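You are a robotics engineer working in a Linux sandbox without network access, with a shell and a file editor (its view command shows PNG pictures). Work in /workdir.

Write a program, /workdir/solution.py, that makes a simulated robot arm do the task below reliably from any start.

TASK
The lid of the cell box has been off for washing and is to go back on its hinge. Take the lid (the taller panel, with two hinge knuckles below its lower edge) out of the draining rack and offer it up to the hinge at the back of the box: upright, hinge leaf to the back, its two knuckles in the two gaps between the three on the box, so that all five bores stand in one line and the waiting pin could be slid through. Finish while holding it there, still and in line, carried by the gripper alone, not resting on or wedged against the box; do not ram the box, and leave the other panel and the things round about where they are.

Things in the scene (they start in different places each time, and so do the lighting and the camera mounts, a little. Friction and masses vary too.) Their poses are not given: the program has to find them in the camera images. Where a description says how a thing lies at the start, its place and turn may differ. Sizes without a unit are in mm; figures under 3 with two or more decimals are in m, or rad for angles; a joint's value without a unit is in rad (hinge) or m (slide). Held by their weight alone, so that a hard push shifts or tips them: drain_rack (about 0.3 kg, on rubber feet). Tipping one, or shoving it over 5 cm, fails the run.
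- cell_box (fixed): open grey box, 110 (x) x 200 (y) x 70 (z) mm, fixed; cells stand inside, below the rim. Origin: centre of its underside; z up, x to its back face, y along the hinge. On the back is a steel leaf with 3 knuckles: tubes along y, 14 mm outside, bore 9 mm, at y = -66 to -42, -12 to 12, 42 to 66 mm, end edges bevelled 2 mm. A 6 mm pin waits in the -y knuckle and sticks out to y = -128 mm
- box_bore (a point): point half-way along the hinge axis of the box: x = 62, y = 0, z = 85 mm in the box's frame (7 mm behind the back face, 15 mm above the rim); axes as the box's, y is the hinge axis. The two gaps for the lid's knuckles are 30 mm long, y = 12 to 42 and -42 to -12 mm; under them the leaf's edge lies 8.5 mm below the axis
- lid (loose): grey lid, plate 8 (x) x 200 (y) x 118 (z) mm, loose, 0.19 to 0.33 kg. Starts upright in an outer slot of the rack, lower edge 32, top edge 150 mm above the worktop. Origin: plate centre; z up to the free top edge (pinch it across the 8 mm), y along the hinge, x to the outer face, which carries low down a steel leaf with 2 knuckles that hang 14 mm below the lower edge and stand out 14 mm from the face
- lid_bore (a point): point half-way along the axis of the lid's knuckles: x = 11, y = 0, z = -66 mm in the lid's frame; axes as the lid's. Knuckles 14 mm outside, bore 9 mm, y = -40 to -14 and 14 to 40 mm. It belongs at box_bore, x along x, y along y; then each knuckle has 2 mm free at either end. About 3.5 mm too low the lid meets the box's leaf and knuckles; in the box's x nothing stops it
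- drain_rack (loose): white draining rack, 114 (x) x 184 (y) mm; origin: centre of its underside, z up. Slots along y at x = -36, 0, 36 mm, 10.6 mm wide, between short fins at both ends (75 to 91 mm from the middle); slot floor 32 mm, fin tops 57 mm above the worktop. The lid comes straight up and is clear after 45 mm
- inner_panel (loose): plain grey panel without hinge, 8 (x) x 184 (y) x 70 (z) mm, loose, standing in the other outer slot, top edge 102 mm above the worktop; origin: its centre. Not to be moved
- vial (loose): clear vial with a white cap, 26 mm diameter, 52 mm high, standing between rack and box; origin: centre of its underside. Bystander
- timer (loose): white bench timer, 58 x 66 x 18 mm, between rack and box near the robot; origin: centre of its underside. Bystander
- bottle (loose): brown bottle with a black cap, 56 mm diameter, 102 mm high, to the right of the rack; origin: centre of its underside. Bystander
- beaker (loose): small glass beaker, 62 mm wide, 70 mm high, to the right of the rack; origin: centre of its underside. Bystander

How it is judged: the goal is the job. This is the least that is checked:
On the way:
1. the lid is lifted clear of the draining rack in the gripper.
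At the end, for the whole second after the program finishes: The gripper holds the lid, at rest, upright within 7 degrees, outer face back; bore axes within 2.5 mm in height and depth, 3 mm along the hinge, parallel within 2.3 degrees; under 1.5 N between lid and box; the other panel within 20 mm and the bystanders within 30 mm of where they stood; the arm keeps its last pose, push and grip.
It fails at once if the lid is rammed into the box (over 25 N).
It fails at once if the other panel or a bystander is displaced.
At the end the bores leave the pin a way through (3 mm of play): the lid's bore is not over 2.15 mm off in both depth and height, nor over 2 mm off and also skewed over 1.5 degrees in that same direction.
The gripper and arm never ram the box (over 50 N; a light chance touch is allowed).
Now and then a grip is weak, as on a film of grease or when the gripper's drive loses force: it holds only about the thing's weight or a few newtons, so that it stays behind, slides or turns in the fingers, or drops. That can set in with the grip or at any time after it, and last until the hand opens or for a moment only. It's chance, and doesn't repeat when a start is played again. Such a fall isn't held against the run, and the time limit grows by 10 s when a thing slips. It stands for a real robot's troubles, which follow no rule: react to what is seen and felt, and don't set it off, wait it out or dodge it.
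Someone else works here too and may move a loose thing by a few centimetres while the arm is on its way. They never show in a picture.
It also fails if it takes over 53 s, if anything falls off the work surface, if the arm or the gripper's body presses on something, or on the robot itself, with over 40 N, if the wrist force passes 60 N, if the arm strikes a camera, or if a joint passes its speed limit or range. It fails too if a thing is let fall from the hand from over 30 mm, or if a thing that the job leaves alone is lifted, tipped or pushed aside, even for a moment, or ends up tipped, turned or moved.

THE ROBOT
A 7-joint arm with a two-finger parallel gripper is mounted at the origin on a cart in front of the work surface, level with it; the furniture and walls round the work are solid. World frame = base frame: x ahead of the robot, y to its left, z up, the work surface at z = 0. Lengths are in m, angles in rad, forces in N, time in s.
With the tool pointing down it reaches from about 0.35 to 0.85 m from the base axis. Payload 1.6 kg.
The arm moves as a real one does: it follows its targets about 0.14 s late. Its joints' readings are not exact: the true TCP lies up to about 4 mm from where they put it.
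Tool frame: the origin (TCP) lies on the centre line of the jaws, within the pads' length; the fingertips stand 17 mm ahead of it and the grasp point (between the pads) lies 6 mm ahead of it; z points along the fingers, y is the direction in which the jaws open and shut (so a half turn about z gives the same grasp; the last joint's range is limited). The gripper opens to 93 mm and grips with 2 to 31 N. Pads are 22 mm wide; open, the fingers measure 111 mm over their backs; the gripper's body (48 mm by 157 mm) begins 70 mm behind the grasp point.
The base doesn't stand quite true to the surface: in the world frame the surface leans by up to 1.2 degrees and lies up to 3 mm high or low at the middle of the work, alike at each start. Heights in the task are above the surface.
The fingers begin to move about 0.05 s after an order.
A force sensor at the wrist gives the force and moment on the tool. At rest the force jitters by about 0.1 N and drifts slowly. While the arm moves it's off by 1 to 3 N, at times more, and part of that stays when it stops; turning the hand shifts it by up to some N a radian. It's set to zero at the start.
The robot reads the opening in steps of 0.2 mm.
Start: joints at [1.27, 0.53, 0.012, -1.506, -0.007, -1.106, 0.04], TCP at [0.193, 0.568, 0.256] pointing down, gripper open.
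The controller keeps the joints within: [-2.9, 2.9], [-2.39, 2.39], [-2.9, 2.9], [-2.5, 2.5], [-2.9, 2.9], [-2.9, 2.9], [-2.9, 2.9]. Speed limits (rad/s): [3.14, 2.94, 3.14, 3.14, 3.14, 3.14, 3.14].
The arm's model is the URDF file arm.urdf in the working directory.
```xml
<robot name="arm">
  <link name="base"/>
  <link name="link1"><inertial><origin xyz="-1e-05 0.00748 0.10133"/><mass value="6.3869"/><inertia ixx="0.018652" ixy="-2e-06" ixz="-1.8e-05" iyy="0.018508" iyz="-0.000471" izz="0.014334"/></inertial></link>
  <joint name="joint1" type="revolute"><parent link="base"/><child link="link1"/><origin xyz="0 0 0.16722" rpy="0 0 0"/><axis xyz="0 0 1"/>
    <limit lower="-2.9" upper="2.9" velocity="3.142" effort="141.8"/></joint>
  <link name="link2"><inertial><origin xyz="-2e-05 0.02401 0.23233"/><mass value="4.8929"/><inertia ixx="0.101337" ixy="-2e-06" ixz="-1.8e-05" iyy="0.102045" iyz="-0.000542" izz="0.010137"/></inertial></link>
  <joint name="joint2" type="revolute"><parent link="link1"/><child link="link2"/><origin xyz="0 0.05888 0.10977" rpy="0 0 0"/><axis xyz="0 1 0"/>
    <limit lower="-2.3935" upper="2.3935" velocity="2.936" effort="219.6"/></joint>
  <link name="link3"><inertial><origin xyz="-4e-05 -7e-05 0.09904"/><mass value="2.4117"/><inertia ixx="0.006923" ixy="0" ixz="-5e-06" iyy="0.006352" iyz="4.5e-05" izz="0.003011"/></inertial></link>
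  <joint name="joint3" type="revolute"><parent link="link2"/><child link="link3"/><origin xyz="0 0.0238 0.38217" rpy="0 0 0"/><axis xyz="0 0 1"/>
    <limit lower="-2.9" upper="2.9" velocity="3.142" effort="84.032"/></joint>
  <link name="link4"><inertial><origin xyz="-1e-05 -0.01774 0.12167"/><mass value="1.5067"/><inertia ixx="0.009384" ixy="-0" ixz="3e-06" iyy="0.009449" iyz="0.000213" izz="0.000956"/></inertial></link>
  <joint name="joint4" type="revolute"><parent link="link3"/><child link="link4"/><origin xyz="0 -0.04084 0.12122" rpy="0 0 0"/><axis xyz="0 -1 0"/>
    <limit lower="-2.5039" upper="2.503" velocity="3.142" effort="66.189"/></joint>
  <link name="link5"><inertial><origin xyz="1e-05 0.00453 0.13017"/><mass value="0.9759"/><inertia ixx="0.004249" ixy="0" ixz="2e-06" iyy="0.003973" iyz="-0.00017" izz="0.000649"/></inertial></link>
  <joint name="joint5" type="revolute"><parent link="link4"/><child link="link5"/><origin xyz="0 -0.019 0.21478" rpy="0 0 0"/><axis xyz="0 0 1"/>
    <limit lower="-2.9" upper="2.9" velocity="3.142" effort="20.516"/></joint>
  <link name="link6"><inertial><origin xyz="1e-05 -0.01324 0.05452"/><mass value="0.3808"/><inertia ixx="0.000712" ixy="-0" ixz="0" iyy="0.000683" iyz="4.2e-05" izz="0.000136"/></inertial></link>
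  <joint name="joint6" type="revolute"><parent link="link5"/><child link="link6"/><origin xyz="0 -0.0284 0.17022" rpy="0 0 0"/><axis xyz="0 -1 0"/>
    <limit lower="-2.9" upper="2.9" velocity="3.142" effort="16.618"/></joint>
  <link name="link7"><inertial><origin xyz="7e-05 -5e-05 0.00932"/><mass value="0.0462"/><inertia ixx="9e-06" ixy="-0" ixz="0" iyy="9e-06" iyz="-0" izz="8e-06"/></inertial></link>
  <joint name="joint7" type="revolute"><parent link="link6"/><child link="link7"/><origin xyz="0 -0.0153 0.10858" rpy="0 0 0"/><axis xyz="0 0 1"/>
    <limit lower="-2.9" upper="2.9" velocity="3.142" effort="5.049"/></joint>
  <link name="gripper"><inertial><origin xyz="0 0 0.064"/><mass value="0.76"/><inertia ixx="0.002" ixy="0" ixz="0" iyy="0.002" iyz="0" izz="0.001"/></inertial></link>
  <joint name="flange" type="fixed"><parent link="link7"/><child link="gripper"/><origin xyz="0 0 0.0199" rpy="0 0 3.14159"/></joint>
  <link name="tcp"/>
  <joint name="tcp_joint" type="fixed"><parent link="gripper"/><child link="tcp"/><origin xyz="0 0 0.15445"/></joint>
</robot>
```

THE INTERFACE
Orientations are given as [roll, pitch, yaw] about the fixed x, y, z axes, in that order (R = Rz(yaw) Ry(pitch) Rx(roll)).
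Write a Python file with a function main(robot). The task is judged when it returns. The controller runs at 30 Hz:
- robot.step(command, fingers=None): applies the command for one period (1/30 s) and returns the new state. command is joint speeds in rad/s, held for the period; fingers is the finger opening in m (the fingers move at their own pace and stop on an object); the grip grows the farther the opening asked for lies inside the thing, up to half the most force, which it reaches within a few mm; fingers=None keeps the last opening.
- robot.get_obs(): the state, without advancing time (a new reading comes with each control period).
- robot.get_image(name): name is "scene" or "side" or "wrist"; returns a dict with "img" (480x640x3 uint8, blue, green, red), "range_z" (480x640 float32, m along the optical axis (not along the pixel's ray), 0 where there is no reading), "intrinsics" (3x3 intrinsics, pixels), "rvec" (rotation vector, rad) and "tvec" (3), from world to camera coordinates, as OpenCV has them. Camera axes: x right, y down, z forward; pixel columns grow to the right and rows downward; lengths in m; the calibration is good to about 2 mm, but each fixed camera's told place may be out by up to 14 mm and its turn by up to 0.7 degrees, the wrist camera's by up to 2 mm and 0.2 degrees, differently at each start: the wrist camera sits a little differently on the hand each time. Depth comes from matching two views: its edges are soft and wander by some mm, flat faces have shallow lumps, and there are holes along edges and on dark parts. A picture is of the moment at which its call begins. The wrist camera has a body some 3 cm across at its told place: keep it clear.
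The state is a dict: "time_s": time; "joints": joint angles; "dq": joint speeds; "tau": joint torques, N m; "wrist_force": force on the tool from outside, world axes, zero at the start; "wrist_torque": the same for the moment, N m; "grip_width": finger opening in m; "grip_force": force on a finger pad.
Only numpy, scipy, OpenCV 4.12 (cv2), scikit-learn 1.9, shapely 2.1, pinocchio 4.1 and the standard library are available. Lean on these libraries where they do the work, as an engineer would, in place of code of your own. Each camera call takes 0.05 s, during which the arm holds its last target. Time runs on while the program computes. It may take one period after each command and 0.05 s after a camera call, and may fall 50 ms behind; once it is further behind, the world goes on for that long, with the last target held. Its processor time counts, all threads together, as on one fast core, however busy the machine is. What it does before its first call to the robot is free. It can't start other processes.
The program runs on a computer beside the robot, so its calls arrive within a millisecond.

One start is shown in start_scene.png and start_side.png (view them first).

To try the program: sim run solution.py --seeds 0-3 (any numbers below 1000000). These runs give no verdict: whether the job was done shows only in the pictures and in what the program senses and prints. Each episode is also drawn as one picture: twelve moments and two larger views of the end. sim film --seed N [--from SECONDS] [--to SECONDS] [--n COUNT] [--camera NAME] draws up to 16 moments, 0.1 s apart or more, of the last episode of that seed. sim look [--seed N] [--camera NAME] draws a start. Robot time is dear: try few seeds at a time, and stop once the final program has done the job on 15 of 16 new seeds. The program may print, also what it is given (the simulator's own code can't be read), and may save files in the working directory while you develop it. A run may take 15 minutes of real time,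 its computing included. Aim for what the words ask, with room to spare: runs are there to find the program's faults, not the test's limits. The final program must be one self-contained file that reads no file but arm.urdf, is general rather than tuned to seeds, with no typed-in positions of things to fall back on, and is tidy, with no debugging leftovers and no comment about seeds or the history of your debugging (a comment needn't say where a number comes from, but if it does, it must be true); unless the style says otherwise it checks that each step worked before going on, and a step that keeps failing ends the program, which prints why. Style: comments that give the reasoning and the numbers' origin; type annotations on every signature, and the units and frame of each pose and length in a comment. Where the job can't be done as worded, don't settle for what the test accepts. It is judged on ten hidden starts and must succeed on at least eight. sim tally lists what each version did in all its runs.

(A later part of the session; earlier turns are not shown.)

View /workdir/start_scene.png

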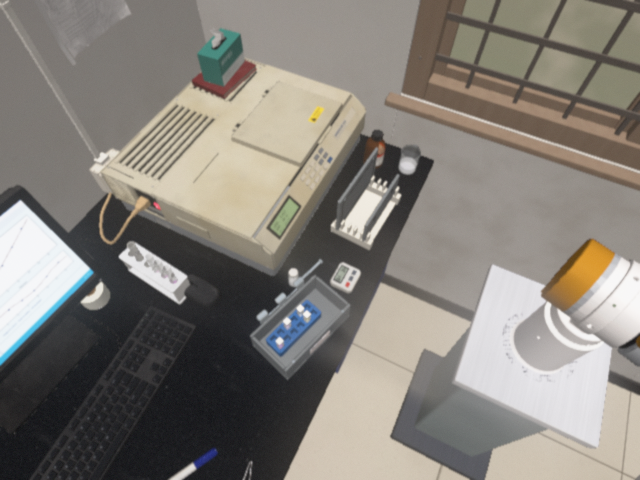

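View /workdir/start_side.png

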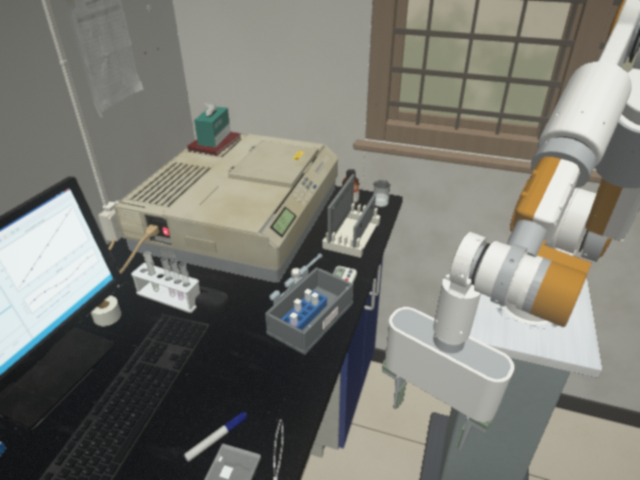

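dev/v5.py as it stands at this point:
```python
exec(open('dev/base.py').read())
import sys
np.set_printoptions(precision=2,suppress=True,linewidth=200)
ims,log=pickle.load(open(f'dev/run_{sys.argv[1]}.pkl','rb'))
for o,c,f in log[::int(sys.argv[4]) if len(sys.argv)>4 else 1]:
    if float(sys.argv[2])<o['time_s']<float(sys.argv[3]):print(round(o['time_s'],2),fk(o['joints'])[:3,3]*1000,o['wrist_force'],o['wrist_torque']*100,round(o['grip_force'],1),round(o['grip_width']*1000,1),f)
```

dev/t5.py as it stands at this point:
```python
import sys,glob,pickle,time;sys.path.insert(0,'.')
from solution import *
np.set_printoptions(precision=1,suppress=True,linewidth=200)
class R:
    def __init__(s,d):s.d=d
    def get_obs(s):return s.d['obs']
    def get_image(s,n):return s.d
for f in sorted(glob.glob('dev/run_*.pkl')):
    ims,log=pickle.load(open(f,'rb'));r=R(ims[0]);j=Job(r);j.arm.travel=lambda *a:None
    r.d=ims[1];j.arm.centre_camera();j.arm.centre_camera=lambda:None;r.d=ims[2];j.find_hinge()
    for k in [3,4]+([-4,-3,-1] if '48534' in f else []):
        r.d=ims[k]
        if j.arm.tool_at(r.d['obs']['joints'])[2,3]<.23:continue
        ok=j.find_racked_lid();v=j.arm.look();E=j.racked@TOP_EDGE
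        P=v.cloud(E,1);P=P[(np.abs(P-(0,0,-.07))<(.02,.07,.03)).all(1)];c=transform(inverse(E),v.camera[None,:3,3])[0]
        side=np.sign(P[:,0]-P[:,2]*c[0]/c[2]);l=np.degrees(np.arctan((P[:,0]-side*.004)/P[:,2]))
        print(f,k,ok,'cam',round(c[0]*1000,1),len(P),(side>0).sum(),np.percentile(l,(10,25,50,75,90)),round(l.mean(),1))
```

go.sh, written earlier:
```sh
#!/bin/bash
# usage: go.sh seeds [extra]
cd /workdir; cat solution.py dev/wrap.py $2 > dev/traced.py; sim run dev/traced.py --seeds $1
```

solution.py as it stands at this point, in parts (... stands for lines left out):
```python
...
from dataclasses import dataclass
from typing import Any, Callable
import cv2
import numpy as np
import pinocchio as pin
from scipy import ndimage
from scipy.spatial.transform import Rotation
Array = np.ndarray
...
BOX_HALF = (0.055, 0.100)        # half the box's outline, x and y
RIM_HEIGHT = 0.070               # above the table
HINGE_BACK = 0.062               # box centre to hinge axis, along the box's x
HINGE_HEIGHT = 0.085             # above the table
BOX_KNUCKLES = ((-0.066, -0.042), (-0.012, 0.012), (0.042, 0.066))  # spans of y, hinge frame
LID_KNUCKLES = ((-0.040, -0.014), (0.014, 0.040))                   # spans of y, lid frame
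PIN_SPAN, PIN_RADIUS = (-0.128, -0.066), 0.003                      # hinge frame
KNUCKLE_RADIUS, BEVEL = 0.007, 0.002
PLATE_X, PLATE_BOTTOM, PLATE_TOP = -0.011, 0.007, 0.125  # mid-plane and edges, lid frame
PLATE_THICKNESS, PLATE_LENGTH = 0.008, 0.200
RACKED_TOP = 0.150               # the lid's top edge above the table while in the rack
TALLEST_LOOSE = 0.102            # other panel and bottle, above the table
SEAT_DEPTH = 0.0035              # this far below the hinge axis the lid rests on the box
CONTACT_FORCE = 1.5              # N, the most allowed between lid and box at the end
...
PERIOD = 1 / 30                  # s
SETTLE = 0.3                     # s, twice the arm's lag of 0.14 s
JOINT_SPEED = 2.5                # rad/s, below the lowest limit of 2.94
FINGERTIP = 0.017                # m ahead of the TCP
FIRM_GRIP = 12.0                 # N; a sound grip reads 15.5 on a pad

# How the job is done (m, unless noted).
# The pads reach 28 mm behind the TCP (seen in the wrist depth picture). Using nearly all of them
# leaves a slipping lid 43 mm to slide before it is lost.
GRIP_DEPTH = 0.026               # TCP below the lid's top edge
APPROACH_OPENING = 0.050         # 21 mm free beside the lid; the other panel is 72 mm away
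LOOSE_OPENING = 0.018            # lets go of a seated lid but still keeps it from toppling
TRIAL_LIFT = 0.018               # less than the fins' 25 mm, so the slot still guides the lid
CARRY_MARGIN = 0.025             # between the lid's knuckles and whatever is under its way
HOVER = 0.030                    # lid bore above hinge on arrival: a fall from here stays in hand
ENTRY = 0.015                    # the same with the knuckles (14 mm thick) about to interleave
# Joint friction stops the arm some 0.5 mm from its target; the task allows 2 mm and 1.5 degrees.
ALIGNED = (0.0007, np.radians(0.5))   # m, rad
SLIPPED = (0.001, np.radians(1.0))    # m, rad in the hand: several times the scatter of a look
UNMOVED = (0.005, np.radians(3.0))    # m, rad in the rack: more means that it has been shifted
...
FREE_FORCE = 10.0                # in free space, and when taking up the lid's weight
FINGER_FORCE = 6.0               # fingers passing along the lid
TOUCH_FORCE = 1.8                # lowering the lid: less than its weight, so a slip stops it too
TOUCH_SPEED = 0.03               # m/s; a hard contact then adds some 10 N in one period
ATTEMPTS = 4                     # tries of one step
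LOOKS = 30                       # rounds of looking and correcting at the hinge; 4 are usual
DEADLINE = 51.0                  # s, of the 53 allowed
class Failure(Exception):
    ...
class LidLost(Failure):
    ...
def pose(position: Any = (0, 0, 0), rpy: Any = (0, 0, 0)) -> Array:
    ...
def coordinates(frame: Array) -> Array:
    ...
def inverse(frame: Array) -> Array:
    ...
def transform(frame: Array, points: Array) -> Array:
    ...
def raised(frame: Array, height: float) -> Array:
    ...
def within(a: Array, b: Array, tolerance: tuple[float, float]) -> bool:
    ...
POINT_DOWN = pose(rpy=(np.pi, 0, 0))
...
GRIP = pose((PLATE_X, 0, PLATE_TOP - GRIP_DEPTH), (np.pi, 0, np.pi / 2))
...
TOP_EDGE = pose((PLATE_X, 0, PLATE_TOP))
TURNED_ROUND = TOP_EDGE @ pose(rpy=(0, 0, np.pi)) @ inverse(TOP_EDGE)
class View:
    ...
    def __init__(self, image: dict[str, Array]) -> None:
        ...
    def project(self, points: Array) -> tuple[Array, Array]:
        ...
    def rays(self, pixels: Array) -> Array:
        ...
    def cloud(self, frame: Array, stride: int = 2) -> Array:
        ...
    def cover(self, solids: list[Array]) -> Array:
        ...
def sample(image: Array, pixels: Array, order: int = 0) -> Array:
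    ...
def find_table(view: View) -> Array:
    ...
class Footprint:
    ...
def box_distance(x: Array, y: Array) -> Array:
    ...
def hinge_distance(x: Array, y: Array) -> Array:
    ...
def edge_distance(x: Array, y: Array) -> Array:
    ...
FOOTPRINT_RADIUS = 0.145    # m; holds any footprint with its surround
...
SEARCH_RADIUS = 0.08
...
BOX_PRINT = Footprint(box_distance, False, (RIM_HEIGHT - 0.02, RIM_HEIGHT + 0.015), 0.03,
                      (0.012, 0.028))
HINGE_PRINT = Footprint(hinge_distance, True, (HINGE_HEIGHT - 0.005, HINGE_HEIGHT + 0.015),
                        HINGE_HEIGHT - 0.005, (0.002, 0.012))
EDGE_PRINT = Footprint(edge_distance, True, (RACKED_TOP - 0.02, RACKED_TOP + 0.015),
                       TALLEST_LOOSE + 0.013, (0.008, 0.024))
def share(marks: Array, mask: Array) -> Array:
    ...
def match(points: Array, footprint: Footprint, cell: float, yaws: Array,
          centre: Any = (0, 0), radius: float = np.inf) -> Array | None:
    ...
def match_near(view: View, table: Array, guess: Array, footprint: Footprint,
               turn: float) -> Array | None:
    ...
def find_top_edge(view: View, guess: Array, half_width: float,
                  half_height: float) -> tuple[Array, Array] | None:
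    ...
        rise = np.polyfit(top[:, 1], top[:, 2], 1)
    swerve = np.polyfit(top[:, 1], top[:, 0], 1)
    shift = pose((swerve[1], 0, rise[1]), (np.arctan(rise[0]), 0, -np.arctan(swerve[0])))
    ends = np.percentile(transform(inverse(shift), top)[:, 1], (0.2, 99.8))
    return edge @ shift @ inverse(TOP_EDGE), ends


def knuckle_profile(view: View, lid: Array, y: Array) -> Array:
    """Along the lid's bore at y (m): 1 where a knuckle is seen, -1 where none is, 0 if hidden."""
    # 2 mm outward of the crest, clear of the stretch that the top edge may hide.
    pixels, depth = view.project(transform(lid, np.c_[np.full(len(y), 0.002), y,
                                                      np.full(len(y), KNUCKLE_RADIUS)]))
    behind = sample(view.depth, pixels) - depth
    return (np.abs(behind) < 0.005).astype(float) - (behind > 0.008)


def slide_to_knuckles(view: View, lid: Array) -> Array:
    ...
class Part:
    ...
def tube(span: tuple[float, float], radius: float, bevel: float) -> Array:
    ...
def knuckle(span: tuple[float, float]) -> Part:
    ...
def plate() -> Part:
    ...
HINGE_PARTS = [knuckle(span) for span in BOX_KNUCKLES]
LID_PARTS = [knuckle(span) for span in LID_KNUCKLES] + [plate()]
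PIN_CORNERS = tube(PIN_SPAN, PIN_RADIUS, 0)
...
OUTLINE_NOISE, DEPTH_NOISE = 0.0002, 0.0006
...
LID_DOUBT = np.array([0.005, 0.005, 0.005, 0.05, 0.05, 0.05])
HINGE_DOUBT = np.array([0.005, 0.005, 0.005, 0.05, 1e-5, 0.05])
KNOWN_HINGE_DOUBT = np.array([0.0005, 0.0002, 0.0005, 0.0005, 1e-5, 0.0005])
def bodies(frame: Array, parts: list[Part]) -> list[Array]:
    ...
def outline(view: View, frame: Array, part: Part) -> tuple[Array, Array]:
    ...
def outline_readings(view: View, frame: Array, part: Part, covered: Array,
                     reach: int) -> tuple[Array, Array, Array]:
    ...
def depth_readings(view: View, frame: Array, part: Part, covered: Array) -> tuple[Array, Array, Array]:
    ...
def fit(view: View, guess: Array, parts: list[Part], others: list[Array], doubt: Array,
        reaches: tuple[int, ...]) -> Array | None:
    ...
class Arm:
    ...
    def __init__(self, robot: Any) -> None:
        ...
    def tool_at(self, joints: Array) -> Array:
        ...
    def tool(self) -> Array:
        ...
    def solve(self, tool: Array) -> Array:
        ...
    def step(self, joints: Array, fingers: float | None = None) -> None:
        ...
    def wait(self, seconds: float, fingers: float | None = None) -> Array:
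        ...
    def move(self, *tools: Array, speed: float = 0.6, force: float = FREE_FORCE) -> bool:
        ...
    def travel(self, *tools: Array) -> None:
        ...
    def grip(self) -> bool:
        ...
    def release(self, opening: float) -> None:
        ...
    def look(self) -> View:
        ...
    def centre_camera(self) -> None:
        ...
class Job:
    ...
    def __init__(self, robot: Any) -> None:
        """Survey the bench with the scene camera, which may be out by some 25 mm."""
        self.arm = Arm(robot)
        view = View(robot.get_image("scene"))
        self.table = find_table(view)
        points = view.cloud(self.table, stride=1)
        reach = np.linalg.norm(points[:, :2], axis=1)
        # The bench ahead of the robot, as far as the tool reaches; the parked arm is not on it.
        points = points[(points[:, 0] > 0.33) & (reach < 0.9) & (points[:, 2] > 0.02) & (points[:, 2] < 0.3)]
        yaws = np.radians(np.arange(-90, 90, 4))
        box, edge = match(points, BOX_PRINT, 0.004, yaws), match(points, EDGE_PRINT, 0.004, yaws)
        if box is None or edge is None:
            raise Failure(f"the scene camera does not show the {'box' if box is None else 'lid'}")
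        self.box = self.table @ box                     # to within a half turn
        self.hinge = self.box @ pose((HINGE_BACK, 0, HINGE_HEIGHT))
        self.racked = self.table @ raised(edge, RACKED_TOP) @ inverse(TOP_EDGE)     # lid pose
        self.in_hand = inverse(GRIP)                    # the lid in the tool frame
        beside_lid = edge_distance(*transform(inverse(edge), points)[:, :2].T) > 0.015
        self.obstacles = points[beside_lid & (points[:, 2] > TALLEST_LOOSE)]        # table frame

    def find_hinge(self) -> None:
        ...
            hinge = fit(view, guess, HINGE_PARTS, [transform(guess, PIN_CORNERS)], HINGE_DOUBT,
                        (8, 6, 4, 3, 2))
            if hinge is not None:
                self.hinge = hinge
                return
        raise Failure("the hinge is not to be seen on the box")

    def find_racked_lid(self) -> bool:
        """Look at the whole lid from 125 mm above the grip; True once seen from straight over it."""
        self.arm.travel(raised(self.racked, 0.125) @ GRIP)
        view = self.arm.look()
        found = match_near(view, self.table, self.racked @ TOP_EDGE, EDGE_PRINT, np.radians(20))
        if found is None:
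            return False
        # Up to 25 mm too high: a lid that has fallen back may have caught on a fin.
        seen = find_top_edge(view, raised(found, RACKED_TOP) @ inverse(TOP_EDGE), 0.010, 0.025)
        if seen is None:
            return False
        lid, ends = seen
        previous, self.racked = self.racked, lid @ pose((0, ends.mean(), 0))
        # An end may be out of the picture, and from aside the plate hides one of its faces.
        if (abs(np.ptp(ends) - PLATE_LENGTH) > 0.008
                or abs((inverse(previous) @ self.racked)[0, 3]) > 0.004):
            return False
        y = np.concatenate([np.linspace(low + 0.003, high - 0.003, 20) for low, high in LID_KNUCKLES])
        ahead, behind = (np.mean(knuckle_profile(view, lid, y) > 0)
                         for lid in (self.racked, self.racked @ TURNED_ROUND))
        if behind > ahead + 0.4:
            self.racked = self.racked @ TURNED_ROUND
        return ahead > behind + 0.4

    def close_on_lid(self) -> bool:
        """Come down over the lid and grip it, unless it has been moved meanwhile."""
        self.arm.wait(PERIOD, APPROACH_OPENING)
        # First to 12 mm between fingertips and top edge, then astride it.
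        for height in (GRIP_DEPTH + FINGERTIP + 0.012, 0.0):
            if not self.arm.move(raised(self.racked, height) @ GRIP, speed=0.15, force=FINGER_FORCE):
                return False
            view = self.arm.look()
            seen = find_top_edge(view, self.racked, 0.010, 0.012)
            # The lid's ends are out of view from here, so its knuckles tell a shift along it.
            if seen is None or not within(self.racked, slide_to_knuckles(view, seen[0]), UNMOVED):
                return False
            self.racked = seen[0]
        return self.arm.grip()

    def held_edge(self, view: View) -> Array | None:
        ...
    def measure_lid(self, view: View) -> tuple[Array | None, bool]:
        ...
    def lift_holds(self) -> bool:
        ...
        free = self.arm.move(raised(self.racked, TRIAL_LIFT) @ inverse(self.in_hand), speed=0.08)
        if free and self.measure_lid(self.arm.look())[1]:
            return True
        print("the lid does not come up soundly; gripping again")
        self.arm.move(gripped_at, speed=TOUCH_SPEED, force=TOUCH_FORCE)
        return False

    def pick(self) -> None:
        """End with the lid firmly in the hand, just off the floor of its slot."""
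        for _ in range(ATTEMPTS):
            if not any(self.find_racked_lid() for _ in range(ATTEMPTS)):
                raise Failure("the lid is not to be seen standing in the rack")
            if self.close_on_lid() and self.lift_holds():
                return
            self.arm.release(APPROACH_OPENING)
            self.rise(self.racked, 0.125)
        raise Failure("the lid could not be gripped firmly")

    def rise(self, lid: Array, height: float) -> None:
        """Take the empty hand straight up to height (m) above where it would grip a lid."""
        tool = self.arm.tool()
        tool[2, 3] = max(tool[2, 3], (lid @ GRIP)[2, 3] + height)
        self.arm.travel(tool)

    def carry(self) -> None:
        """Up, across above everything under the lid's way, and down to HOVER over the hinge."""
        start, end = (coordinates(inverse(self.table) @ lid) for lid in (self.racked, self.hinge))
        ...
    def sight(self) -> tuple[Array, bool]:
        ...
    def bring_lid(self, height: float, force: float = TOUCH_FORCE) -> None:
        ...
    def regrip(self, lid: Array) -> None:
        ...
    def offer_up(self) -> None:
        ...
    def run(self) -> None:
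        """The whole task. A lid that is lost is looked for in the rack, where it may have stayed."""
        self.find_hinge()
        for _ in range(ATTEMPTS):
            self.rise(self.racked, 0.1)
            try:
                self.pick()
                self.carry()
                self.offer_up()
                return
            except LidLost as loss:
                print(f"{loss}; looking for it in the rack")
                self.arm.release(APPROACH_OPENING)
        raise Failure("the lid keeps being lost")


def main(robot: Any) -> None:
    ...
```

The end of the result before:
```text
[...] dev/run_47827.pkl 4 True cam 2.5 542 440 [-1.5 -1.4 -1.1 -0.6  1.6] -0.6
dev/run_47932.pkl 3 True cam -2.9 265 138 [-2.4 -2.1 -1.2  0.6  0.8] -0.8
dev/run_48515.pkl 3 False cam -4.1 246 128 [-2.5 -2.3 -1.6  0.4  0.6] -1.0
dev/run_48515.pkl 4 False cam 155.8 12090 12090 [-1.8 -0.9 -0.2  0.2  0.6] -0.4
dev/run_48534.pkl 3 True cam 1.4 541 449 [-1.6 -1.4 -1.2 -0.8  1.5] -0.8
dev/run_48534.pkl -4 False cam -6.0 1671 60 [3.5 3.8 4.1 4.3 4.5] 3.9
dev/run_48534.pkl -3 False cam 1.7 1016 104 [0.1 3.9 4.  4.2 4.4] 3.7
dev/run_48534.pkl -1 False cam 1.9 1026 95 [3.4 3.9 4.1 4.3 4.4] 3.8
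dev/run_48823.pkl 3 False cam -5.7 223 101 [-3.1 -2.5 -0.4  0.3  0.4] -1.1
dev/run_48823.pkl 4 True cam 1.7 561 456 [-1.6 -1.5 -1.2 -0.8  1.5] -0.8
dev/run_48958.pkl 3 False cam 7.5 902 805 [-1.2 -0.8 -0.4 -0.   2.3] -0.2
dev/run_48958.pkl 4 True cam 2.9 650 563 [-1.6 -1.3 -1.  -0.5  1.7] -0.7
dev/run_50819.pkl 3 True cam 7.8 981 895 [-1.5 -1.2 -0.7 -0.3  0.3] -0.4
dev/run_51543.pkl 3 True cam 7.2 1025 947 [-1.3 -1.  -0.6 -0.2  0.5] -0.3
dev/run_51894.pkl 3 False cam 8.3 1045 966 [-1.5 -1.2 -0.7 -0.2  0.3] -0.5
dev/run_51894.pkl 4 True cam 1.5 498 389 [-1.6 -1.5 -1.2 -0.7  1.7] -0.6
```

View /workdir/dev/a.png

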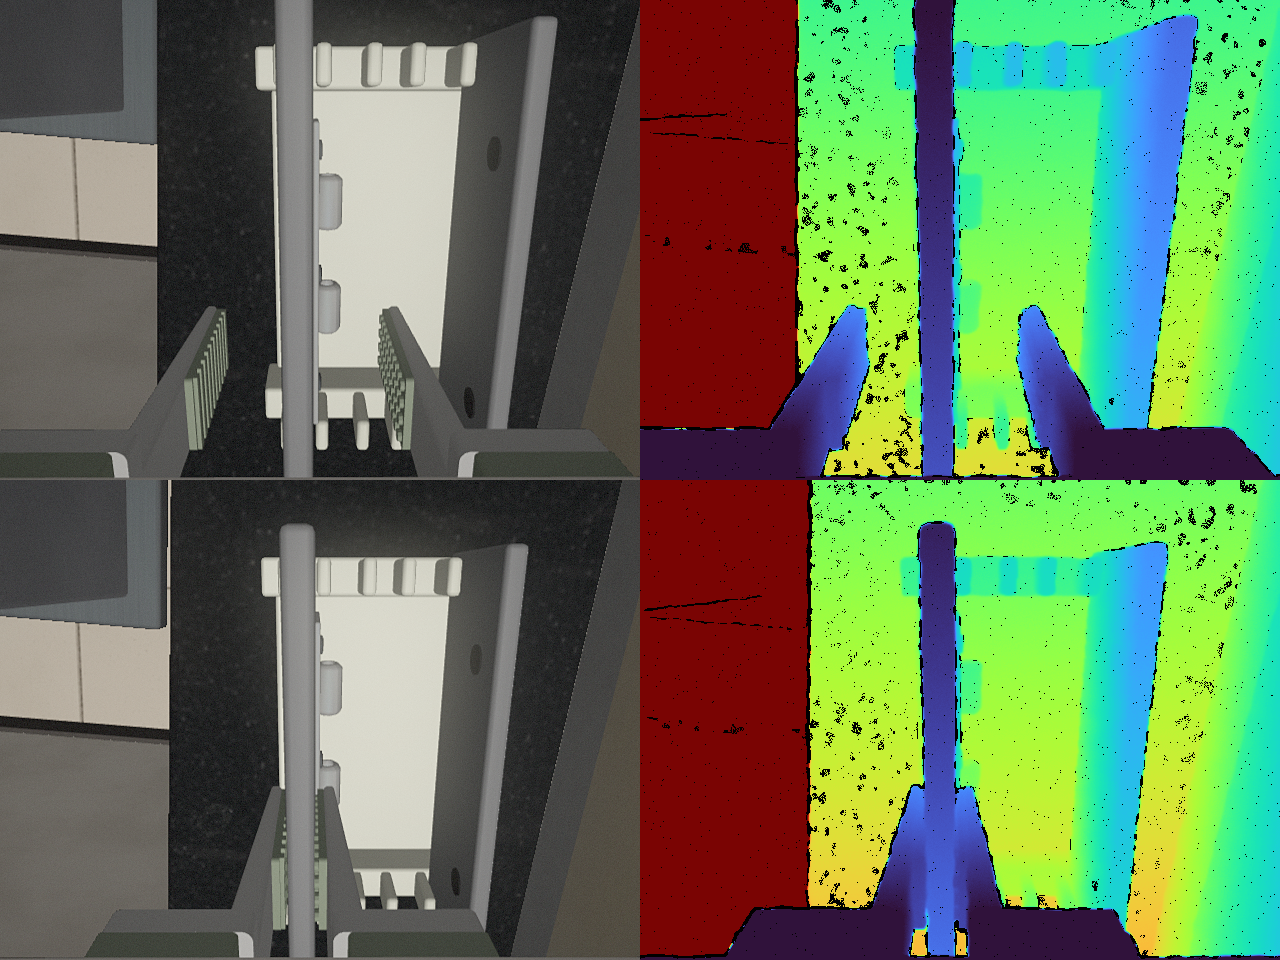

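```bash
cd /workdir; python3 - <<'E'
s=open('solution.py').read()
def rep(a,b):
    global s
    assert s.count(a)==1,(a,s.count(a));s=s.replace(a,b)
def between(a,b,new):
    global s
    i=s.index(a);j=s.index(b,i);s=s[:i]+new+s[j:]
rep('''def knuckle_profile(''','''def find_lean(view: View, lid: Array) -> float:
    """How much more (rad, about its y) the lid leans than the pose says; 0 if too little to tell.

    A lid that has been let go may rest against the fins of its slot, some 5 degrees over.
    """
    edge = lid @ TOP_EDGE
    points = view.cloud(edge, stride=1)
    # The faces from 40 to 100 mm under the top edge, between the fins.
    x, _, z = points[(np.abs(points - (0, 0, -0.07)) < (0.02, 0.07, 0.03)).all(axis=1)].T
    if len(x) < 100:
        return 0.0
    camera = (inverse(edge) @ view.camera)[:3, 3]
    face = np.sign(x - z * camera[0] / camera[2]) * PLATE_THICKNESS / 2
    lean = float(np.mean(np.arctan((x - face) / z)))
    return lean if abs(lean) > np.radians(2.5) else 0.0     # soft edges feign up to 1.5 degrees


def knuckle_profile(''')
between('    def find_racked_lid','    def close_on_lid','''    def find_racked_lid(self) -> bool:
        """Look at the whole lid; True once it has been seen edge-on, with its knuckles outward."""
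        self.arm.travel(raised(self.racked, OVERVIEW) @ GRIP)
        view = self.arm.look()
        found = match_near(view, self.table, self.racked @ TOP_EDGE, EDGE_PRINT, np.radians(20))
        if found is None:
            return False
        guess = found @ pose((0, 0, RACKED_TOP), (0, self.lean, 0)) @ inverse(TOP_EDGE)
        # Up to 25 mm too high: a lid that has fallen back may have caught on a fin.
        seen = find_top_edge(view, guess, 0.010, 0.025)
        if seen is None:
            return False
        lid, ends = seen
        lean = find_lean(view, lid)
        self.lean += lean
        self.racked = lid @ TOP_EDGE @ pose((0, ends.mean(), 0), (0, lean, 0)) @ inverse(TOP_EDGE)
        # An end may be out of the picture, and from aside the plate hides one of its faces.
        aside = (inverse(self.racked @ TOP_EDGE) @ view.camera)[0, 3]
        if abs(np.ptp(ends) - PLATE_LENGTH) > 0.008 or abs(aside) > 0.007:
            return False
        y = np.concatenate([np.linspace(low + 0.003, high - 0.003, 20) for low, high in LID_KNUCKLES])
        ahead, behind = (np.mean(knuckle_profile(view, lid, y) > 0)
                         for lid in (self.racked, self.racked @ TURNED_ROUND))
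        if behind > ahead + 0.4:
            self.racked, self.lean = self.racked @ TURNED_ROUND, -self.lean
        return bool(ahead > behind + 0.4)

''')
rep('''        self.in_hand = inverse(GRIP)                    # the lid in the tool frame
''','''        self.lean = 0.0                                 # rad, of the lid in the rack, about its y
        self.in_hand = inverse(GRIP)                    # the lid in the tool frame
''')
rep('''APPROACH_OPENING = 0.050 ''','''OVERVIEW = 0.125                 # this far above the grip the wrist camera sees both of its ends
APPROACH_OPENING = 0.050 ''')
between('    def pick','    def carry','''    def pick(self) -> None:
        """End with the lid firmly in the hand, just off the floor of its slot."""
        for _ in range(ATTEMPTS):
            # Straight up first, clear of a lid between the fingers and of the things on the way.
            tool = self.arm.tool()
            tool[2, 3] = max(tool[2, 3], (self.racked @ GRIP)[2, 3] + OVERVIEW)
            self.arm.travel(tool)
            if not any(self.find_racked_lid() for _ in range(2 * ATTEMPTS)):
                raise Failure("the lid is not to be seen standing in the rack")
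            if self.close_on_lid() and self.lift_holds():
                return
            self.arm.release(APPROACH_OPENING)
        raise Failure("the lid could not be gripped firmly")

''')
rep("            self.rise(self.racked, 0.1)\n","")
open('solution.py','w').write(s)
E
cat > dev/slip3.py <<'E'
_ST={'t0':None,'done':False,'mode':None}
def _HOOK(s,f):
    if not s.log:return f
    o=s.log[-1][0];t=o['time_s']
    if _ST['mode'] is None:_ST['mode']=MODES.get(int(abs(s.ims[0]['tvec'][0])*1e5),(99,99,0));print('mode',_ST['mode'])
    delay,dur,w=_ST['mode'][:3]
    if _ST['t0'] is None and o['grip_force']>1:_ST['t0']=t
    if _ST['t0'] is None or _ST['done']:return f
    if f>0.01 and t>_ST['t0']+delay:_ST['done']=True;return f
    if delay<=t-_ST['t0']<delay+dur:return w
    return f
MODES={46907:(2.2,.06,.0083),51543:(2.0,99,.00795),47504:(99,.2,.0083),48534:(1.35,.3,.0083)}
_col=Job.close_on_lid
def _c2(self):
    if _ST['mode']==MODES[51543]:
        g=self.arm.grip
        def g2():
            self.arm.grip=g;self.arm.move(self.racked@pose((0,.012,0))@GRIP);return g()
        self.arm.grip=g2
    if _ST['mode']==MODES[47504] and 'n' not in _ST:
        _ST['n']=1;self.racked=self.racked@pose((0.002,.02,0))
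    return _col(self)
Job.close_on_lid=_c2
_fh=Job.find_hinge
def _f2(self):
    _fh(self)
    if _ST['mode']==MODES[47504]:self.racked=self.racked@pose((-.04,.035,0),(0,0,.15))@TURNED_ROUND
Job.find_hinge=_f2
E
dev/go.sh 0-3 dev/slip3.py | cut -c1-190
```

```text
seed 0: ran (19.09 s, 0.68 s of it while the program computed)
  peaks (forces smoothed over 0.04 s; joint_speed as a share of its limit): {'wrist_N': 4.67, 'joint_speed': 0.46}
  printed:
    mode (2.2, 0.06, 0.0083)
    2.19 find_hinge [581.27 351.74  88.09   0.12   1.03 -16.1 ] shift -0.18 F[-0.46  0.13 -0.43] g0.0
    4.67 find_racked_lid False [556.73 -88.78  27.54   0.27   0.85   8.22] F[-0.75  0.15 -0.16] g0.0
    5.46 find_racked_lid True [557.05 -88.76  27.54   0.31   0.85   8.29] F[-0.92 -0.22 -0.08] g0.0
    8.32 close_on_lid True [556.73 -89.12  27.68   0.18   0.85   8.16] F[-0.81 -0.65  0.78] g15.5
    9.06 lift_holds True F[-1.03 -0.01 -2.87] g15.5
    11.81 carry None F[-0.13  0.02 -2.73] g15.5
    11.81 sight off [ 0.68 -0.59 24.14  0.06 -0.16 -0.11] sound False hand [-0.44 -0.67 -7.36 -0.03  0.16  0.02] hinge [581.14 351.75  88.09   0.12   1.03 -16.1 ] F[-0.13  0.02 -2.73] g15.5
    12.43 sight off [ 0.14 -0.12 15.03 -0.21 -0.03  0.01] sound True hand [-0.44 -0.66 -7.35 -0.21  0.15  0.03] hinge [581.15 351.71  88.11   0.12   1.03 -16.1 ] F[-0.1   0.38 -2.96] g15.5
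    13.91 sight off [ 0.25  0.31 -2.9   0.17  0.    0.05] sound True hand [-0.46 -0.54 -7.37 -0.08  0.2   0.09] hinge [581.13 351.63  88.17   0.12   1.03 -16.1 ] F[-0.11  0.08 -2.51] g15.5
    the grip has weakened; resting the lid on the hinge and gripping again
    16.11 regrip None F[-0.22  0.12 -2.98] g15.5
    16.11 sight off [ 0.02 -0.32 16.02 -0.01  0.12  0.03] sound True hand [-0.47 -0.13 -0.75 -0.12  0.19  0.14] hinge [581.18 351.7   88.1    0.13   1.03 -16.1 ] F[-0.22  0.12 -2.98] g15.5
    17.39 sight off [ 0.3   0.28  0.53  0.07  0.04 -0.01] sound True hand [-0.5  -0.04 -0.73 -0.09  0.28  0.13] hinge [581.13 351.62  88.23   0.13   1.03 -16.09] F[ 0.07 -0.11 -2.53] g15.5
    17.74 sight off [ 0.23  0.29  0.45  0.02  0.04 -0.02] sound True hand [-0.49 -0.02 -0.8  -0.12  0.27  0.13] hinge [581.12 351.56  88.19   0.13   1.03 -16.09] F[-0.31 -0.04 -2.64] g15.5
    holding the lid in line; off by [0.23 0.29 0.45] mm and [ 0.02  0.04 -0.02] degrees in the hinge frame
    tag 46907
seed 1: ran (18.53 s, 0.72 s of it while the program computed)
  peaks (forces smoothed over 0.04 s; joint_speed as a share of its limit): {'wrist_N': 5.03, 'joint_speed': 0.55}
  printed:
    mode (2.0, 99, 0.00795)
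    2.28 find_hinge [605.28 375.7   87.87   0.6    0.65  15.98] shift 1.77 F[0.68 0.69 0.  ] g0.0
    4.93 find_racked_lid False [ 485.72 -138.48   28.64    0.12    0.75    5.45] F[0.3  0.5  0.07] g0.0
    5.71 find_racked_lid True [ 485.65 -138.23   28.72    0.15    0.75    5.41] F[ 0.17  0.3  -0.39] g0.0
    9.13 close_on_lid True [ 484.92 -138.37   28.73    0.11    0.75    5.44] F[-0.12  0.49  2.73] g15.5
    9.87 lift_holds True F[ 0.34  0.23 -3.01] g15.5
    12.82 carry None F[ 0.46  0.63 -2.77] g1.8
    12.82 sight off [ 0.   25.33 27.21 15.5  -0.   -0.17] sound False hand [-0.41 12.88 -4.04 15.74  0.15 -0.05] hinge [605.16 375.81  87.99   0.6    0.65  15.98] F[ 0.46  0.63 -2.77] g1.8
    13.77 sight off [ 0.62  7.47 14.7   4.23 -0.05 -0.02] sound False hand [-0.43 20.62 -3.24 19.93  0.17 -0.04] hinge [604.63 376.03  87.86   0.61   0.65  16.  ] F[ 0.5   0.84 -2.67] g1.8
    14.45 sight off [ 1.27  9.93 15.32  5.79 -0.12 -0.  ] sound False hand [-0.44 29.48 -2.12 24.49  0.22  0.05] hinge [604.48 376.17  88.03   0.61   0.65  16.01] F[-0.18  0.87 -2.63] g1.8
    15.17 sight off [ 0.91  9.18 15.31  5.74 -0.16 -0.17] sound False hand [-0.46 37.22 -0.9  28.46  0.24 -0.03] hinge [604.32 376.24  87.93   0.61   0.65  16.01] F[ 0.06  0.61 -2.32] g1.8
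    15.92 sight off [ 0.61  7.71 14.78  4.2  -0.08 -0.02] sound False hand [-0.46 43.18  0.96 31.54  0.26 -0.03] hinge [604.16 376.28  87.93   0.6    0.65  16.01] F[ 0.41  1.01 -2.44] g1.8
    stopped: the lid's knuckles are not to be seen from the wrist
    tag 51543
seed 2: ran (28.12 s, 0.98 s of it while the program computed)
  peaks (forces smoothed over 0.04 s; joint_speed as a share of its limit): {'wrist_N': 4.33, 'joint_speed': 0.39}
  printed:
    mode (99, 0.2, 0.0083)
    2.34 find_hinge [647.1  316.04  86.42   0.27   0.74 -13.63] shift 0.10 F[-0.22  0.05  0.09] g0.0
    7.83 find_racked_lid False [535.52  35.94  27.7   -0.19  -0.71 172.32] F[-0.76  0.31 -0.12] g0.0
    8.82 find_racked_lid False [555.96  15.75  27.32   0.15   0.71  -7.5 ] F[-0.52 -0.02 -0.08] g0.0
    14.22 find_racked_lid True [555.55  12.67  27.47   0.23   0.71  -7.54] F[ 0.21 -0.05 -0.02] g0.0
    15.64 close_on_lid False [560.15  32.24  27.52   0.23   0.71  -7.54] F[-0.09  0.03  0.35] g0.0
    17.52 find_racked_lid True [555.61  12.42  27.37   0.2    0.71  -7.52] F[-0.08  0.01 -0.29] g0.0
    20.38 close_on_lid True [554.81  12.3   27.35   0.1    0.71  -7.57] F[-0.16 -0.18  0.22] g15.5
    21.12 lift_holds True F[-0.13  0.12 -2.88] g15.5
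    23.73 carry None F[ 0.17  0.13 -2.7 ] g15.5
    23.73 sight off [ 0.2  -0.21 30.84  0.26 -0.09  0.06] sound True hand [-0.39 -1.72 -0.92  0.01  0.12  0.02] hinge [647.14 316.1   86.49   0.27   0.74 -13.62] F[ 0.17  0.13 -2.7 ] g15.5
    24.52 sight off [ 0.08 -0.04 14.97 -0.06 -0.01  0.04] sound True hand [-0.39 -1.69 -0.8  -0.03  0.11  0.06] hinge [647.08 316.01  86.53   0.28   0.74 -13.62] F[-0.13 -0.11 -2.8 ] g15.5
    25.80 sight off [ 0.3   0.36  0.7  -0.05 -0.01  0.03] sound True hand [-0.37 -1.63 -0.86 -0.09  0.15  0.08] hinge [646.98 315.91  86.46   0.28   0.74 -13.62] F[-0.08 -0.1  -2.63] g15.5
    26.42 sight off [-0.12  0.34  0.28  0.17 -0.09  0.03] sound True hand [-0.35 -1.63 -0.88  0.07  0.08  0.09] hinge [646.97 315.86  86.49   0.28   0.74 -13.62] F[-0.08  0.07 -2.77] g15.5
    26.77 sight off [ 0.17  0.08  0.52  0.24 -0.07  0.  ] sound True hand [-0.36 -1.63 -0.93  0.14  0.12  0.08] hinge [646.96 315.88  86.4    0.29   0.74 -13.62] F[-0.18 -0.34 -2.78] g15.5
    holding the lid in line; off by [0.17 0.08 0.52] mm and [ 0.24 -0.07  0.  ] degrees in the hinge frame
    tag 47504
seed 3: ran (28.97 s, 0.97 s of it while the program computed)
  peaks (forces smoothed over 0.04 s; joint_speed as a share of its limit): {'wrist_N': 5.16, 'joint_speed': 0.44}
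  printed:
    mode (1.35, 0.3, 0.0083)
    2.12 find_hinge [523.71 352.32  90.43   0.41   0.85   3.29] shift 0.34 F[-0.1   0.07 -0.4 ] g0.0
    4.84 find_racked_lid True [ 527.5  -192.06   29.03   -0.13    0.96  -14.49] F[-0.2   0.29 -0.31] g0.0
    7.68 close_on_lid True [ 526.93 -192.01   28.65   -0.18    0.96  -14.4 ] F[-0.33  0.22  1.04] g15.5
    8.42 lift_holds True F[-0.19 -0.22 -3.59] g15.5
    the lid dropped out of the fingers; looking for it in the rack
    11.00 find_racked_lid False [ 530.29 -184.9    28.54   -0.18    3.65  -13.79] F[ 0.23  0.05 -0.21] g0.0
    11.77 find_racked_lid True [ 530.94 -184.72   28.33   -0.06    3.65  -13.84] F[-0.19 -0.34 -0.33] g0.0
    14.59 close_on_lid True [ 530.52 -184.8    28.05   -0.14    3.65  -13.74] F[-1.31  1.21  4.76] g15.4
    the lid does not come up soundly; gripping again
    16.77 lift_holds False F[-1.79  0.67  0.66] g9.3
    18.81 find_racked_lid True [ 530.84 -185.52   28.39   -0.09    3.65  -13.8 ] F[-0.1   0.16 -0.3 ] g0.0
    21.65 close_on_lid True [ 530.4  -185.46   28.06   -0.12    3.65  -13.68] F[-1.5   0.49  4.61] g15.4
    22.38 lift_holds True F[-1.62  0.44 -2.85] g15.5
    25.20 carry None F[-0.25  0.24 -3.1 ] g15.5
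    25.20 sight off [-0.04 -1.01 29.51 -0.02 -0.16 -0.04] sound True hand [-0.7  -0.73 -0.84 -0.09  0.29  0.06] hinge [523.73 352.36  90.49   0.43   0.85   3.29] F[-0.25  0.24 -3.1 ] g15.5
    25.98 sight off [ 0.06  0.05 15.17 -0.07 -0.02  0.02] sound True hand [-0.71 -0.74 -0.87 -0.13  0.28  0.08] hinge [523.74 352.23  90.27   0.43   0.85   3.3 ] F[-0.05 -0.06 -3.49] g15.5
    27.27 sight off [ 0.21  0.36  0.59 -0.13  0.03  0.03] sound True hand [-0.7  -0.71 -0.75 -0.29  0.37  0.08] hinge [523.71 352.13  90.41   0.42   0.85   3.29] F[-0.1   0.04 -2.98] g15.5
    27.62 sight off [ 0.23  0.16  0.46 -0.11  0.04  0.02] sound True hand [-0.7  -0.72 -0.81 -0.27  0.37  0.09] hinge [523.72 352.1   90.42   0.43   0.85   3.29] F[-0.08 -0.05 -3.4 ] g15.5
    holding the lid in line; off by [0.23 0.16 0.46] mm and [-0.11  0.04  0.02] degrees in the hinge frame
    tag 48534
seed 0 drawn, picture: /workdir/pics/film_33_0.png
seed 1 drawn, picture: /workdir/pics/film_33_1.png
seed 2 drawn, picture: /workdir/pics/film_33_2.png
seed 3 drawn, picture: /workdir/pics/film_33_3.png
4 run
```

```bash
cd /workdir; python3 dev/v5.py 48534 14.3 16.8 2; cp dev/run_48534.pkl dev/keep_lean.pkl
cat > dev/t5.py <<'E'
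import sys,glob,pickle,time;sys.path.insert(0,'.')
from solution import *
import solution as S
np.set_printoptions(precision=1,suppress=True,linewidth=200)
class R:
    def __init__(s,d):s.d=d
    def get_obs(s):return s.d['obs']
    def get_image(s,n):return s.d
S.find_lean=lambda *a:0
for f in sorted(glob.glob('dev/run_*.pkl')):
    ims,log=pickle.load(open(f,'rb'));r=R(ims[0]);j=Job(r);j.arm.travel=lambda *a:None
    r.d=ims[1];j.arm.centre_camera();j.arm.centre_camera=lambda:None;r.d=ims[2];j.find_hinge()
    for k in [3,4]+([7,8,12] if '48534' in f else []):
        r.d=ims[k]
        if j.arm.tool_at(r.d['obs']['joints'])[2,3]<.23:continue
        ok=j.find_racked_lid();v=j.arm.look();E=j.racked@TOP_EDGE;out=[]
        for zc,zh in((-.07,.03),(-.05,.02),(-.045,.025)):
            P=v.cloud(E,1);P=P[(np.abs(P-(0,0,zc))<(.02,.07,zh)).all(1)];c=transform(inverse(E),v.camera[None,:3,3])[0]
            side=np.sign(P[:,0]-P[:,2]*c[0]/c[2]);l=np.degrees(np.arctan((P[:,0]-side*.004)/P[:,2]));out+=[len(l),l.mean(),np.median(l)]
        print(f,k,ok,'cam',round(c[0]*1000,1),np.array(out))
E
python3 dev/t5.py
```

```text
14.32 [ 526.56 -183.73  128.56] [-0.16  0.05 -0.27] [-1.37 -4.34  0.02] 0.0 43.5 0.0
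14.39 [ 526.56 -183.73  128.56] [-0.29  0.01 -0.2 ] [-1.38 -4.06 -0.38] 0.0 27.0 0.0
14.46 [ 526.4  -183.69  128.54] [-3.14  0.95  2.02] [13.99 63.06  0.64] 1.8 8.9 0.0
14.53 [ 525.87 -183.58  128.48] [-1.05  1.16  4.52] [21.37 37.54 -0.94] 15.4 8.0 0.0
14.59 [ 525.87 -183.58  128.49] [-1.31  1.21  4.76] [20.65 38.56 -0.64] 15.4 8.0 0.0
14.66 [ 525.8  -183.56  128.46] [-2.07  0.53  1.76] [15.23 59.34  0.49] 15.5 8.0 0.0
14.72 [ 525.56 -183.49  128.31] [-1.92  0.57  0.57] [ 8.78 39.36  1.41] 9.6 8.0 0.0
14.79 [ 525.25 -183.39  128.57] [-0.63  0.34 -1.41] [-0.37  4.01  0.65] 9.3 8.0 0.0
14.86 [ 525.29 -183.43  130.65] [ 0.15 -0.68 -1.48] [ -4.53 -17.02   0.94] 9.3 8.0 0.0
14.93 [ 525.72 -183.61  135.18] [-0.62 -0.28 -1.36] [-1.18 -1.1   1.26] 9.3 8.0 0.0
14.99 [ 526.21 -183.81  140.62] [-1.12  0.15 -1.08] [ 5.16 23.    1.15] 9.3 8.0 0.0
15.06 [ 526.65 -183.99  145.04] [-1.86 -0.12 -0.51] [ 8.38 35.81  1.18] 9.3 8.0 0.0
15.12 [ 526.87 -184.07  147.24] [-1.59  0.21 -0.5 ] [ 8.74 38.5   0.89] 9.3 8.0 0.0
15.19 [ 526.82 -184.06  147.57] [-1.3   0.4  -0.47] [ 8.47 35.03  0.51] 9.3 8.0 0.0
15.26 [ 526.85 -184.08  147.51] [-1.63  0.39  0.7 ] [ 9.94 38.07 -0.04] 9.3 8.0 0.0
15.32 [ 526.9  -184.09  147.36] [-1.82  0.45  0.84] [ 9.57 40.2   0.29] 9.3 8.0 0.0
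15.44 [ 526.88 -184.03  147.02] [-1.81  0.05  0.52] [ 8.57 39.39 -0.  ] 9.3 8.0 0.0
15.51 [ 526.88 -184.02  146.93] [-1.54  0.28  0.6 ] [ 7.87 39.66  0.67] 9.3 8.0 0.0
15.57 [ 526.88 -184.    146.86] [-1.58  0.21  0.51] [ 8.2  39.64  0.28] 9.3 8.0 0.0
15.64 [ 526.91 -184.    146.7 ] [-1.53  0.54  0.89] [ 9.86 41.22  0.4 ] 9.3 8.0 0.0
15.71 [ 527.22 -184.08  146.32] [-1.6   0.29  0.73] [10.89 44.78  0.44] 9.3 8.1 0.0
15.78 [ 527.57 -184.17  145.61] [-1.71  0.53  0.75] [11.83 47.37  0.27] 9.3 8.1 0.0
15.84 [ 527.52 -184.15  144.33] [-2.    0.39  0.73] [12.03 46.73 -0.22] 9.3 8.1 0.0
15.91 [ 527.26 -184.05  142.61] [-1.63  0.46  0.61] [10.44 43.36 -0.36] 9.3 8.1 0.0
15.97 [ 527.03 -183.96  140.68] [-1.26  0.    0.63] [10.02 40.67  0.22] 9.3 8.1 0.0
16.04 [ 526.82 -183.87  138.66] [-2.09  0.04  0.64] [ 9.35 40.09  0.75] 9.3 8.1 0.0
16.11 [ 526.62 -183.79  136.62] [-1.91  0.41  0.15] [ 9.23 39.42  0.24] 9.3 8.1 0.0
16.18 [ 526.41 -183.71  134.67] [-1.34  0.07  0.5 ] [ 9.24 39.42  0.2 ] 9.3 8.1 0.0
16.24 [ 526.24 -183.64  132.92] [-1.3   0.35  0.97] [ 9.7  40.02  0.66] 9.3 8.1 0.0
16.31 [ 526.11 -183.58  131.45] [-1.54  0.39  0.91] [ 9.19 40.33  0.35] 9.3 8.1 0.0
16.38 [ 526.02 -183.55  130.32] [-1.71  0.18  0.91] [ 9.98 41.06  0.8 ] 9.3 8.1 0.0
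16.44 [ 525.96 -183.57  129.57] [-1.75  0.59  0.76] [10.02 41.04  0.6 ] 9.3 8.1 0.0
16.51 [ 525.94 -183.59  129.16] [-1.79  0.26  0.58] [10.51 42.15  0.18] 9.3 8.1 0.0
16.57 [ 525.94 -183.61  129.02] [-1.88  0.45  0.73] [11.51 42.56  0.36] 9.3 8.1 0.0
16.64 [ 525.96 -183.62  129.01] [-2.06  0.77  0.94] [12.89 44.2   0.16] 9.3 8.1 0.0
16.71 [ 525.97 -183.63  129.  ] [-1.95  0.53  0.78] [13.62 43.78 -0.25] 9.3 8.1 0.0
16.77 [ 525.97 -183.63  128.99] [-1.79  0.67  0.66] [14.82 44.51 -0.57] 9.3 8.1 0.0
dev/run_46907.pkl 3 False cam -8.4 [419.   -0.8  -0.1 253.   -0.7  -0.1 440.   -0.7  -0.2]
dev/run_46907.pkl 4 True cam 1.2 [456.   -0.7  -1.2 266.   -0.2  -0.6 387.   -0.   -0.1]
dev/run_47127.pkl 3 True cam -4.9 [222.   -1.2  -2.  166.   -1.   -0.3 326.   -1.   -0.9]
dev/run_47127.pkl 4 True cam 1.0 [439.   -0.7  -1.2 233.   -0.2  -0.7 351.   -0.1  -0.4]
dev/run_47305.pkl 3 True cam -2.9 [245.   -1.   -1.5 167.   -0.6  -0.2 265.   -0.6  -0.2]
dev/run_47305.pkl 4 True cam 0.6 [456.   -0.8  -1.2 264.   -0.2  -0.5 389.    0.    0. ]
dev/run_47390.pkl 3 True cam -4.2 [169.   -1.5  -2.2 165.   -0.8  -0.3 263.   -0.8  -0.5]
dev/run_47390.pkl 4 True cam 0.9 [502.   -0.8  -1.3 300.   -0.4  -0.9 430.   -0.2  -0.6]
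dev/run_47504.pkl 3 False cam -33.5 [3093.    -0.4   -0.4 2333.    -1.    -0.6 2972.    -1.2   -0.7]
dev/run_47504.pkl 4 True cam -3.3 [277.   -0.8  -1.5 192.   -0.4   0.1 328.   -0.5  -0.2]
dev/run_47827.pkl 3 False cam -8.0 [448.   -1.   -0.2 290.   -1.   -0.3 455.   -1.1  -0.5]
dev/run_47827.pkl 4 True cam 2.5 [542.   -0.6  -1.1 211.    0.2   0.1 310.    0.4   0.2]
dev/run_47932.pkl 3 True cam -2.9 [265.   -0.8  -1.2 194.   -0.4   0.3 343.   -0.4  -0.2]
dev/run_48515.pkl 3 True cam -4.1 [246.   -1.   -1.6 216.   -0.6  -0.2 364.   -0.6  -0.4]
dev/run_48515.pkl 4 False cam 155.8 [12090.     -0.4    -0.2  8958.      0.1     0.1 11805.      0.1     0.1]
dev/run_48534.pkl 3 True cam 1.5 [583.   -1.   -1.2 254.   -0.4  -0.7 391.   -0.1  -0.2]
dev/run_48534.pkl 7 False cam -4.8 [1244.     2.7    3.1  946.     2.5    2.9 1316.     2.2    2.8]
dev/run_48534.pkl 8 False cam 12.2 [282.    2.9   1.9 215.    3.4   4.  351.    3.3   3.7]
dev/run_48534.pkl 12 False cam 12.4 [254.    2.5   1.8 218.    3.    3.1 344.    3.1   3.2]
dev/run_48823.pkl 3 True cam -5.7 [223.   -1.1  -0.4 183.   -0.8  -0.4 334.   -0.8  -0.6]
dev/run_48823.pkl 4 True cam 1.7 [561.   -0.8  -1.2 276.   -0.1  -0.6 371.    0.   -0.1]
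dev/run_48958.pkl 3 False cam 7.5 [902.   -0.2  -0.4 325.    0.7   0.3 463.    0.8   0.4]
dev/run_48958.pkl 4 True cam 2.9 [650.   -0.7  -1.  241.    0.1  -0.4 342.    0.3   0.5]
dev/run_50819.pkl 3 False cam 7.8 [981.   -0.4  -0.7 419.    0.4  -0.  533.    0.5   0.1]
dev/run_51543.pkl 3 False cam 7.2 [1022.    -0.5   -0.7  362.     0.2    0.   519.     0.6    0.2]
dev/run_51543.pkl 4 True cam 3.1 [677.   -0.4  -0.8 265.    0.4  -0.2 370.    0.5   0.5]
dev/run_51894.pkl 3 False cam 8.3 [1045.    -0.5   -0.7  421.     0.3    0.1  564.     0.5    0.2]
dev/run_51894.pkl 4 True cam 1.5 [498.   -0.6  -1.2 238.    0.   -0.6 369.    0.1   0.1]
```

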